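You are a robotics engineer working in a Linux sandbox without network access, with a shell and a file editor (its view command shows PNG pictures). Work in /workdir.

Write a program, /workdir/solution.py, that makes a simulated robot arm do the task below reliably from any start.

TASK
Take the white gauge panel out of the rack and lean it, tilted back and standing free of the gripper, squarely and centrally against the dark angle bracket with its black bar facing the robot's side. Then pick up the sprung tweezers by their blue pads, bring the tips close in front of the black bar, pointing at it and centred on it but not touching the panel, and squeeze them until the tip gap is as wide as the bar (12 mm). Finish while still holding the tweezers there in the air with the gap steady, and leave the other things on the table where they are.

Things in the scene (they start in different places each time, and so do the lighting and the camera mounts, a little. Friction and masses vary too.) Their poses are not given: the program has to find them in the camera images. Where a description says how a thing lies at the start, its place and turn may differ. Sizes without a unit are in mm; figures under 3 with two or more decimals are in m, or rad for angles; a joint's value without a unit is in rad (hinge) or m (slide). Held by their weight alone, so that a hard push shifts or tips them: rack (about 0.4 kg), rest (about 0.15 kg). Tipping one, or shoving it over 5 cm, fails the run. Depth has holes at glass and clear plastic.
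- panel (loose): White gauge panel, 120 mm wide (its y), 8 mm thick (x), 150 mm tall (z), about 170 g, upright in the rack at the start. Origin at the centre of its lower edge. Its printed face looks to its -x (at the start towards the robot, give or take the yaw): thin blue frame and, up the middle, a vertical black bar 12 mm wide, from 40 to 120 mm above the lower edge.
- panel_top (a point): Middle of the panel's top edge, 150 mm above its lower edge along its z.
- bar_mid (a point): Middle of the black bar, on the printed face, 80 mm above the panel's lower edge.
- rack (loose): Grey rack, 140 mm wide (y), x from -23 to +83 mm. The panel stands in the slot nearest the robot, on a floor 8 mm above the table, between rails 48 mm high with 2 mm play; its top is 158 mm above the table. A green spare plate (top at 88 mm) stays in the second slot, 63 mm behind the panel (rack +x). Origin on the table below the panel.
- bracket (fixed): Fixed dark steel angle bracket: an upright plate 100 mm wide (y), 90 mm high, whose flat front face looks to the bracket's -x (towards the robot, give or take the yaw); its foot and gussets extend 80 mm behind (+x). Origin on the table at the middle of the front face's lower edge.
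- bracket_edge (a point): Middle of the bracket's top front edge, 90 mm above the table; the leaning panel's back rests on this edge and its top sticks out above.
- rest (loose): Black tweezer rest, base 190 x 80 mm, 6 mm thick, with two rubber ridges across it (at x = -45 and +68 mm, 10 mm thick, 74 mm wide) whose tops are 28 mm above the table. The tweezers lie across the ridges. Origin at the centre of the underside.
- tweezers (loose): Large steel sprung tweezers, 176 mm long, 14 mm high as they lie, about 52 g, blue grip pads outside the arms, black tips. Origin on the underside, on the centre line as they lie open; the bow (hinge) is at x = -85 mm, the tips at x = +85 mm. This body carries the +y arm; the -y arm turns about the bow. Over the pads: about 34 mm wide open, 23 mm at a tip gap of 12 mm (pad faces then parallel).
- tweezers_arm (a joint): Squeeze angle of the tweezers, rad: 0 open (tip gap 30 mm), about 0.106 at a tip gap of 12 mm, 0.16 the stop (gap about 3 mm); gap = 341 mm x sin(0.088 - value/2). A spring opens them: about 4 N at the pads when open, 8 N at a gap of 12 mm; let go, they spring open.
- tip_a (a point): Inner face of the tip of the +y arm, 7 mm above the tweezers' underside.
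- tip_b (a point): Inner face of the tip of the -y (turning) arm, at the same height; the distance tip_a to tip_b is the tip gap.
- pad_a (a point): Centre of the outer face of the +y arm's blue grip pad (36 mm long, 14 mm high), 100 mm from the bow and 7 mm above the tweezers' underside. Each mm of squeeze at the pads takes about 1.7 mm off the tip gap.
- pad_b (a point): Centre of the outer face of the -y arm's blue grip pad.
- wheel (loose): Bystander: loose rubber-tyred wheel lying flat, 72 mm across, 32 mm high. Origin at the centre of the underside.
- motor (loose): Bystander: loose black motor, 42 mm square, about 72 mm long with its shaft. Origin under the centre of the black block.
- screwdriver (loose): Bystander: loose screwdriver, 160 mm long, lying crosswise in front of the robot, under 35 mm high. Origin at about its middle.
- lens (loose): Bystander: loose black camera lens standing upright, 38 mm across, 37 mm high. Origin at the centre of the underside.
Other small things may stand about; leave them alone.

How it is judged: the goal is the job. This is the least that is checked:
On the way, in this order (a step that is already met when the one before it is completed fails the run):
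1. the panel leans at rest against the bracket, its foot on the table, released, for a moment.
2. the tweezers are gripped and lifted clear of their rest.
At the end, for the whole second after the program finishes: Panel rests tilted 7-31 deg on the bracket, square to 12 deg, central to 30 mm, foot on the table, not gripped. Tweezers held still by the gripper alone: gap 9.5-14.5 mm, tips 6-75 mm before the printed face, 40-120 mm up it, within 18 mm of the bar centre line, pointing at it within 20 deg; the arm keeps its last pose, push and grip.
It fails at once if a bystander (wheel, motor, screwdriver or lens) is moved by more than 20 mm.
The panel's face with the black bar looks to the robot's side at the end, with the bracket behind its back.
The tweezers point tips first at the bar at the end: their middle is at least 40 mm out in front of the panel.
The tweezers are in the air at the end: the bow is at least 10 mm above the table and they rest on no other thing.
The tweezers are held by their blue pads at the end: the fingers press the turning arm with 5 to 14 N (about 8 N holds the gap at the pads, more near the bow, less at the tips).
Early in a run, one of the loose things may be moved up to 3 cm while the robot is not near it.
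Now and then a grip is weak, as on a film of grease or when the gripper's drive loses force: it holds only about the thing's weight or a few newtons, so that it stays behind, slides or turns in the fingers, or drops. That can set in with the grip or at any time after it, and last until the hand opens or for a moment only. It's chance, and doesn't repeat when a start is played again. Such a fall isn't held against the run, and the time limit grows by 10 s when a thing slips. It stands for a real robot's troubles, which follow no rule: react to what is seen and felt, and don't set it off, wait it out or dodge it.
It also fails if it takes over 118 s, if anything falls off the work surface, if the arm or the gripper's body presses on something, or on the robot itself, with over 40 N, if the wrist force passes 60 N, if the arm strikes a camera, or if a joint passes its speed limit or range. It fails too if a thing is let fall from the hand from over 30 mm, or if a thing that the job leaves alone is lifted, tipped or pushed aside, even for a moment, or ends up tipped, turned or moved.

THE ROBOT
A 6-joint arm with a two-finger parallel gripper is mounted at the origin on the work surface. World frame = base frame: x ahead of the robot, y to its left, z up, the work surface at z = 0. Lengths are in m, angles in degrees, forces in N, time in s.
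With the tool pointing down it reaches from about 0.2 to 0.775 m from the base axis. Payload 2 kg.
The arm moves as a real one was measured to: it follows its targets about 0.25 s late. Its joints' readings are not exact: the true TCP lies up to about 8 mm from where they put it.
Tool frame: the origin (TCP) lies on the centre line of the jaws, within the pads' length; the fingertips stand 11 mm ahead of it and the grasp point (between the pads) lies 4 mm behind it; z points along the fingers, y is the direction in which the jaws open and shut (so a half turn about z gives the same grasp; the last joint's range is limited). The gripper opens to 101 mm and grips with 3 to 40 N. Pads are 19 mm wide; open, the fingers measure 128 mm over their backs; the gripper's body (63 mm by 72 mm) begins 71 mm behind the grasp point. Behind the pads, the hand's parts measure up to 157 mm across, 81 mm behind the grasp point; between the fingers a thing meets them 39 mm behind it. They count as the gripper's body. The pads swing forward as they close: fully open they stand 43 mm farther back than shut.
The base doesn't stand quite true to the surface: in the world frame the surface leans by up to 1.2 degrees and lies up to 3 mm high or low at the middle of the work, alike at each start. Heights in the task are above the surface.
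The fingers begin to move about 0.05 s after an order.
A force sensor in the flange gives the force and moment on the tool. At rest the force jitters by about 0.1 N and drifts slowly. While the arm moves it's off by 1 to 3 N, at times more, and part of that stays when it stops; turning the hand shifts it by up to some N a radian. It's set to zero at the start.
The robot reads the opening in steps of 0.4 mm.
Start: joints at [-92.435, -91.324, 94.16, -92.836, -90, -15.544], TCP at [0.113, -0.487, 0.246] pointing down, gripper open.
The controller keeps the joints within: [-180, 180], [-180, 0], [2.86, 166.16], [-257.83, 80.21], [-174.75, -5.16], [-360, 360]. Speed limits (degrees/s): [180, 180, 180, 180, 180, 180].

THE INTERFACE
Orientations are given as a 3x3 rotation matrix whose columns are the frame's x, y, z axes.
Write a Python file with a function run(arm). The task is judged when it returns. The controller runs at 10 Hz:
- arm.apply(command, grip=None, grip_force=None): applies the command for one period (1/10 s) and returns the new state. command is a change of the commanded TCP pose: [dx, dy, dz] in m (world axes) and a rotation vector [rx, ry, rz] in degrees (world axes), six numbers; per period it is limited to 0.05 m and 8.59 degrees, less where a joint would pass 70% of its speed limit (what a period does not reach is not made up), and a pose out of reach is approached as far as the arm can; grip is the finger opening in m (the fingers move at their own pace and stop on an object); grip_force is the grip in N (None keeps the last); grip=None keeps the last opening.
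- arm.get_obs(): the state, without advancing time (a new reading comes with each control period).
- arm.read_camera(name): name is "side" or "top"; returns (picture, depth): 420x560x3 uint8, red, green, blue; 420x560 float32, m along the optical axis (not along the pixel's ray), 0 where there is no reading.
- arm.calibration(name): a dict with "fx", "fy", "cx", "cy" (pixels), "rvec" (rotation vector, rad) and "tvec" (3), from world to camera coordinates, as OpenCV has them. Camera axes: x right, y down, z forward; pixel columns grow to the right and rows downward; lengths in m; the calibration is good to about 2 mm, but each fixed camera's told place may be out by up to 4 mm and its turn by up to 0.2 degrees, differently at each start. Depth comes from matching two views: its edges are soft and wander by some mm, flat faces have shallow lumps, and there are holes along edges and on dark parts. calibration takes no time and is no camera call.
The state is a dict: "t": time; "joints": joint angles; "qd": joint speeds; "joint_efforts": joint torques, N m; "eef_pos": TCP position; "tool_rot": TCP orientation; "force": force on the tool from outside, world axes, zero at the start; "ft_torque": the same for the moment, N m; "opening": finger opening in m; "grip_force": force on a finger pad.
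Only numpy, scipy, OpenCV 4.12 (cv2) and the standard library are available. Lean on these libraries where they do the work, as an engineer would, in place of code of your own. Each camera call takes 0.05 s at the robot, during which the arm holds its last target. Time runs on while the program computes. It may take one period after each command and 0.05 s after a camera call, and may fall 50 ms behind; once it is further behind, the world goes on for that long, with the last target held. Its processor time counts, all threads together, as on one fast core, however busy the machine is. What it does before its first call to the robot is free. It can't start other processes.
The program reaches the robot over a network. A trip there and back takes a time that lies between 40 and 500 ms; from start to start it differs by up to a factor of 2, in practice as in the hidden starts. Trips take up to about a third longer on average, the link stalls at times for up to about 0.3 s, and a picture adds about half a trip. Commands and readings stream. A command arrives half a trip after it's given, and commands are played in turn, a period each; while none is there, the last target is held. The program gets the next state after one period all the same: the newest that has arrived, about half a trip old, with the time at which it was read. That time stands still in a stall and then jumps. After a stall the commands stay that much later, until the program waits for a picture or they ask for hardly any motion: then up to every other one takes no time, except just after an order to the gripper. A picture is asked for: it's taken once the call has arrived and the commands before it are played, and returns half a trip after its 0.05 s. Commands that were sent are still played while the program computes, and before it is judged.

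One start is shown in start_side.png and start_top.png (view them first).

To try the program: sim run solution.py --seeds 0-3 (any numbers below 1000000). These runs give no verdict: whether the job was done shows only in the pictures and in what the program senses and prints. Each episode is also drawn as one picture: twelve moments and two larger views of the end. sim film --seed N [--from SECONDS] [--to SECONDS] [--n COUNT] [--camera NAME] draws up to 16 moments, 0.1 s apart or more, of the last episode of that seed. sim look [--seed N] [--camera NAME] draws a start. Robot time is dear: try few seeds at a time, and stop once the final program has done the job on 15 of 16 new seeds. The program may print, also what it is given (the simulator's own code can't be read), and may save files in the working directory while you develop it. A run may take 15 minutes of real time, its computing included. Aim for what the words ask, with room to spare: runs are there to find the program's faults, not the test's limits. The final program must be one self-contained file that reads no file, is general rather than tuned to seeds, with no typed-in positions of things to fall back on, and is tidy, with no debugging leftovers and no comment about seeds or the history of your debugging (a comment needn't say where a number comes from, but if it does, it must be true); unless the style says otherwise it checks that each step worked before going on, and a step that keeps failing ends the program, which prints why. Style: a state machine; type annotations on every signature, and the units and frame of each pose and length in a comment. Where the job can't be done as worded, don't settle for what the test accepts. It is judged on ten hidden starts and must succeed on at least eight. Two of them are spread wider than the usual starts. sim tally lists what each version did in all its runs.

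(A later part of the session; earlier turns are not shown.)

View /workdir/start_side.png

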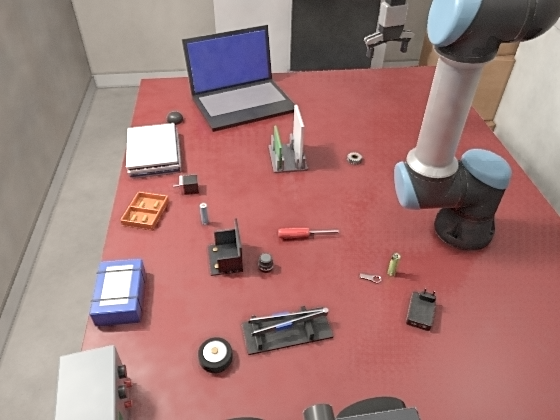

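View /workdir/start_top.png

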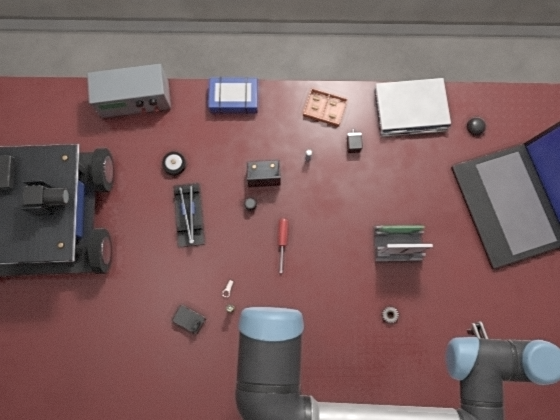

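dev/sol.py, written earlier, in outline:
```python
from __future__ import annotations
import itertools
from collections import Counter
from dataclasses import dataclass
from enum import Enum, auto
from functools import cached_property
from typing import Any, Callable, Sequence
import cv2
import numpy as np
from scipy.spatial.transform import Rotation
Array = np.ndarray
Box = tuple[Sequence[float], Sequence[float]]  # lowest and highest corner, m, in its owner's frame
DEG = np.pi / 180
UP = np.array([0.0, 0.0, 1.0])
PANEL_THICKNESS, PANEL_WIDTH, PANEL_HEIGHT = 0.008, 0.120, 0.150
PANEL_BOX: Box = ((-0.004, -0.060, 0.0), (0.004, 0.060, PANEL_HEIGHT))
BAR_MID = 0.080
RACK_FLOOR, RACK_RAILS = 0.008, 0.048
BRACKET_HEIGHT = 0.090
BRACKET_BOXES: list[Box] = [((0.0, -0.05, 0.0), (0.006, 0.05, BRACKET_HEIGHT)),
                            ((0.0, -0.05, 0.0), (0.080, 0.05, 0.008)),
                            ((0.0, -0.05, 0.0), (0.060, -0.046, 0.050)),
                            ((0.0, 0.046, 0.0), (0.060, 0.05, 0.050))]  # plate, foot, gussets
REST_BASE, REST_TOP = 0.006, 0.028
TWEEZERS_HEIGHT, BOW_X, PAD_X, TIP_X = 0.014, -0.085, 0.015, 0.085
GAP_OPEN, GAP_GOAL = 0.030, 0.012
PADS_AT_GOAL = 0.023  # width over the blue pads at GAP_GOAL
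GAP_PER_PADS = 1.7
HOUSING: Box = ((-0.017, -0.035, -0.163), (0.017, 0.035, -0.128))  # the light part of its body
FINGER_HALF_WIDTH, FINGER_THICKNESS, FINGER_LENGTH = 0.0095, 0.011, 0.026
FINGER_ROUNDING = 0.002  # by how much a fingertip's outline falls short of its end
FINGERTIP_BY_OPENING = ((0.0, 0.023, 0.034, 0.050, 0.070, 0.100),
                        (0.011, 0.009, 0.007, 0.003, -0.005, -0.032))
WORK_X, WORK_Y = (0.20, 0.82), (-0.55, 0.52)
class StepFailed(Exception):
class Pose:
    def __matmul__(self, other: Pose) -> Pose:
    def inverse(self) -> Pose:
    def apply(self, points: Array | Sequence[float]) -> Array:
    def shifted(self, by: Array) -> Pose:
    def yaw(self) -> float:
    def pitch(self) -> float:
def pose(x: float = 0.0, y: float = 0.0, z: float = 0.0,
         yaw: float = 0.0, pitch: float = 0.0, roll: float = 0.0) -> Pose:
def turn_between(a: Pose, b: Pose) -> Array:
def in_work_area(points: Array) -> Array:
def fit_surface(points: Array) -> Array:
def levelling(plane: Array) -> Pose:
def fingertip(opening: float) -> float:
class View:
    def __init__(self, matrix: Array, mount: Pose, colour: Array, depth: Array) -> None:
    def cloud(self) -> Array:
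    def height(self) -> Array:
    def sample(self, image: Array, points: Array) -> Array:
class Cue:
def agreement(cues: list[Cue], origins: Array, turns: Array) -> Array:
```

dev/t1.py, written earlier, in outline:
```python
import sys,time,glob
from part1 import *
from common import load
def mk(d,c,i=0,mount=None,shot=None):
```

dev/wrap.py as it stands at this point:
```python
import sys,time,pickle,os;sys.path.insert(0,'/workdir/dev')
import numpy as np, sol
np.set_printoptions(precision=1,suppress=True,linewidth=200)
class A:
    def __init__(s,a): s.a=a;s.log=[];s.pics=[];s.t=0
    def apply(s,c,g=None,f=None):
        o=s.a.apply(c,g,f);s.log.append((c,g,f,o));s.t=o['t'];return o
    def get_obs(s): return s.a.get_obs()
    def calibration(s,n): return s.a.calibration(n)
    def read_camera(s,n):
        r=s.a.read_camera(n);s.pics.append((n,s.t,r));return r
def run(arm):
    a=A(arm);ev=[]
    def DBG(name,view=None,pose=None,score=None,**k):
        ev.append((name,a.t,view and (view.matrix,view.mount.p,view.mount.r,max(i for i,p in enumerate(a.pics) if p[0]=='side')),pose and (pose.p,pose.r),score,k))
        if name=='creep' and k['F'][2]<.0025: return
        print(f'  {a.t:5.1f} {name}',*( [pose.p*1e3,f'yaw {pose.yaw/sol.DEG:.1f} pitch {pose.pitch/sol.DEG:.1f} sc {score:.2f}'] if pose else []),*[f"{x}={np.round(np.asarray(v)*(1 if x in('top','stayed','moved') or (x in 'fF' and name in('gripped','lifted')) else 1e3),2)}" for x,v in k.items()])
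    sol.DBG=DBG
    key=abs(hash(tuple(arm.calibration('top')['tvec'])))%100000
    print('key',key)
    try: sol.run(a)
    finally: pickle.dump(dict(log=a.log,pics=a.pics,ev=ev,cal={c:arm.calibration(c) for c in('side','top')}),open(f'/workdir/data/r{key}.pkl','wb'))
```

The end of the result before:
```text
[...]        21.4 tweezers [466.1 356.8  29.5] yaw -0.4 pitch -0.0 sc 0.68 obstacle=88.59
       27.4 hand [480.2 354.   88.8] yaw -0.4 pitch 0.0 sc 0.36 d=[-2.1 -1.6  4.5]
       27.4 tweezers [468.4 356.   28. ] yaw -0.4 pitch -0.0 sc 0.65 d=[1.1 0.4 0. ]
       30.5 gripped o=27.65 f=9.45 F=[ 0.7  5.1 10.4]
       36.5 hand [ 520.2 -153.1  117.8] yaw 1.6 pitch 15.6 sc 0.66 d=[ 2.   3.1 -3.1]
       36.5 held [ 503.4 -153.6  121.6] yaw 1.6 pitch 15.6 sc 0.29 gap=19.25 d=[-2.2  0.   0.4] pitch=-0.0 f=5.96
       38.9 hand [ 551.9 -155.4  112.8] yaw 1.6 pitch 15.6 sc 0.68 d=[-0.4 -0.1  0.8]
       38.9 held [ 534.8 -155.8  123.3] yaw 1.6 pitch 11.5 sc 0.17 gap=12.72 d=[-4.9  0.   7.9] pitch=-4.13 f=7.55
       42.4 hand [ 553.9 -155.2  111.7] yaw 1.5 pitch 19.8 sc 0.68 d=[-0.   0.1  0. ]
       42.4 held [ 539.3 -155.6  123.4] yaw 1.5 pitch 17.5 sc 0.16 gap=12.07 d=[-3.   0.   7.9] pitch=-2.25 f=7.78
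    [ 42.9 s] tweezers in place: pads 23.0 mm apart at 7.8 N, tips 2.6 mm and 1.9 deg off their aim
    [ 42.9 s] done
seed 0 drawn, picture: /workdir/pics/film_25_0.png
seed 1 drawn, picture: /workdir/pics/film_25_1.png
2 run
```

```bash
cd /workdir; cat > dev/show.py <<'E'
import sys,pickle,types
from sol import *
from t1 import draw
def events(key):
    d=pickle.load(open(f'/workdir/data/r{key}.pkl','rb'))
    for n,t,v,p,sc,k in d['ev']:
        if v is None: continue
        pic=d['pics'][v[3]][2];V=View(v[0],Pose(v[1],v[2]),*pic);V.rgb=pic[0]
        if v[1][2]>1.3: continue
        yield n,t,V,Pose(*p),sc,k
if __name__=='__main__':
  ims=[]
  for key in sys.argv[2:]:
    for n,t,V,P,sc,k in events(key):
        if n not in sys.argv[1].split(','): continue
        if n in('panel','expect'): pts=[P.apply((c.inner+c.outer)/2) for c in panel_cues(V,P)];c=P.apply([0,0,.09])
        elif n=='hand': pts=[P.apply(np.mean(outline(V,P,[HOUSING]),0)),P.apply([[0,0,.011]])];c=P.apply([0,0,-.07])
        elif n=='bracket': pts=[P.apply(np.mean(outline(V,P,BRACKET_BOXES),0))];c=P.apply([0,0,.04])
        else: pts=[P.apply(c.inner) for c in tweezers_cues(V,k.get('gap',.03))];c=P.p
        im=draw(V,pts,c,48,5);cv2.putText(im,f'{key} {n} {t:.1f} {sc:.2f}',(3,15),0,.5,(0,255,255));ims.append(im)
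  while len(ims)%4: ims.append(ims[0]*0)
  cv2.imwrite('/workdir/pics/show.png',np.vstack([np.hstack(ims[i:i+4]) for i in range(0,len(ims),4)]))
E
python3 dev/show.py panel,held,hand 28876; cp pics/show.png pics/show1.png;  python3 dev/show.py panel 37787
```

View /workdir/pics/show1.png

View /workdir/pics/show.png

View /workdir/pics/film_25_1.png

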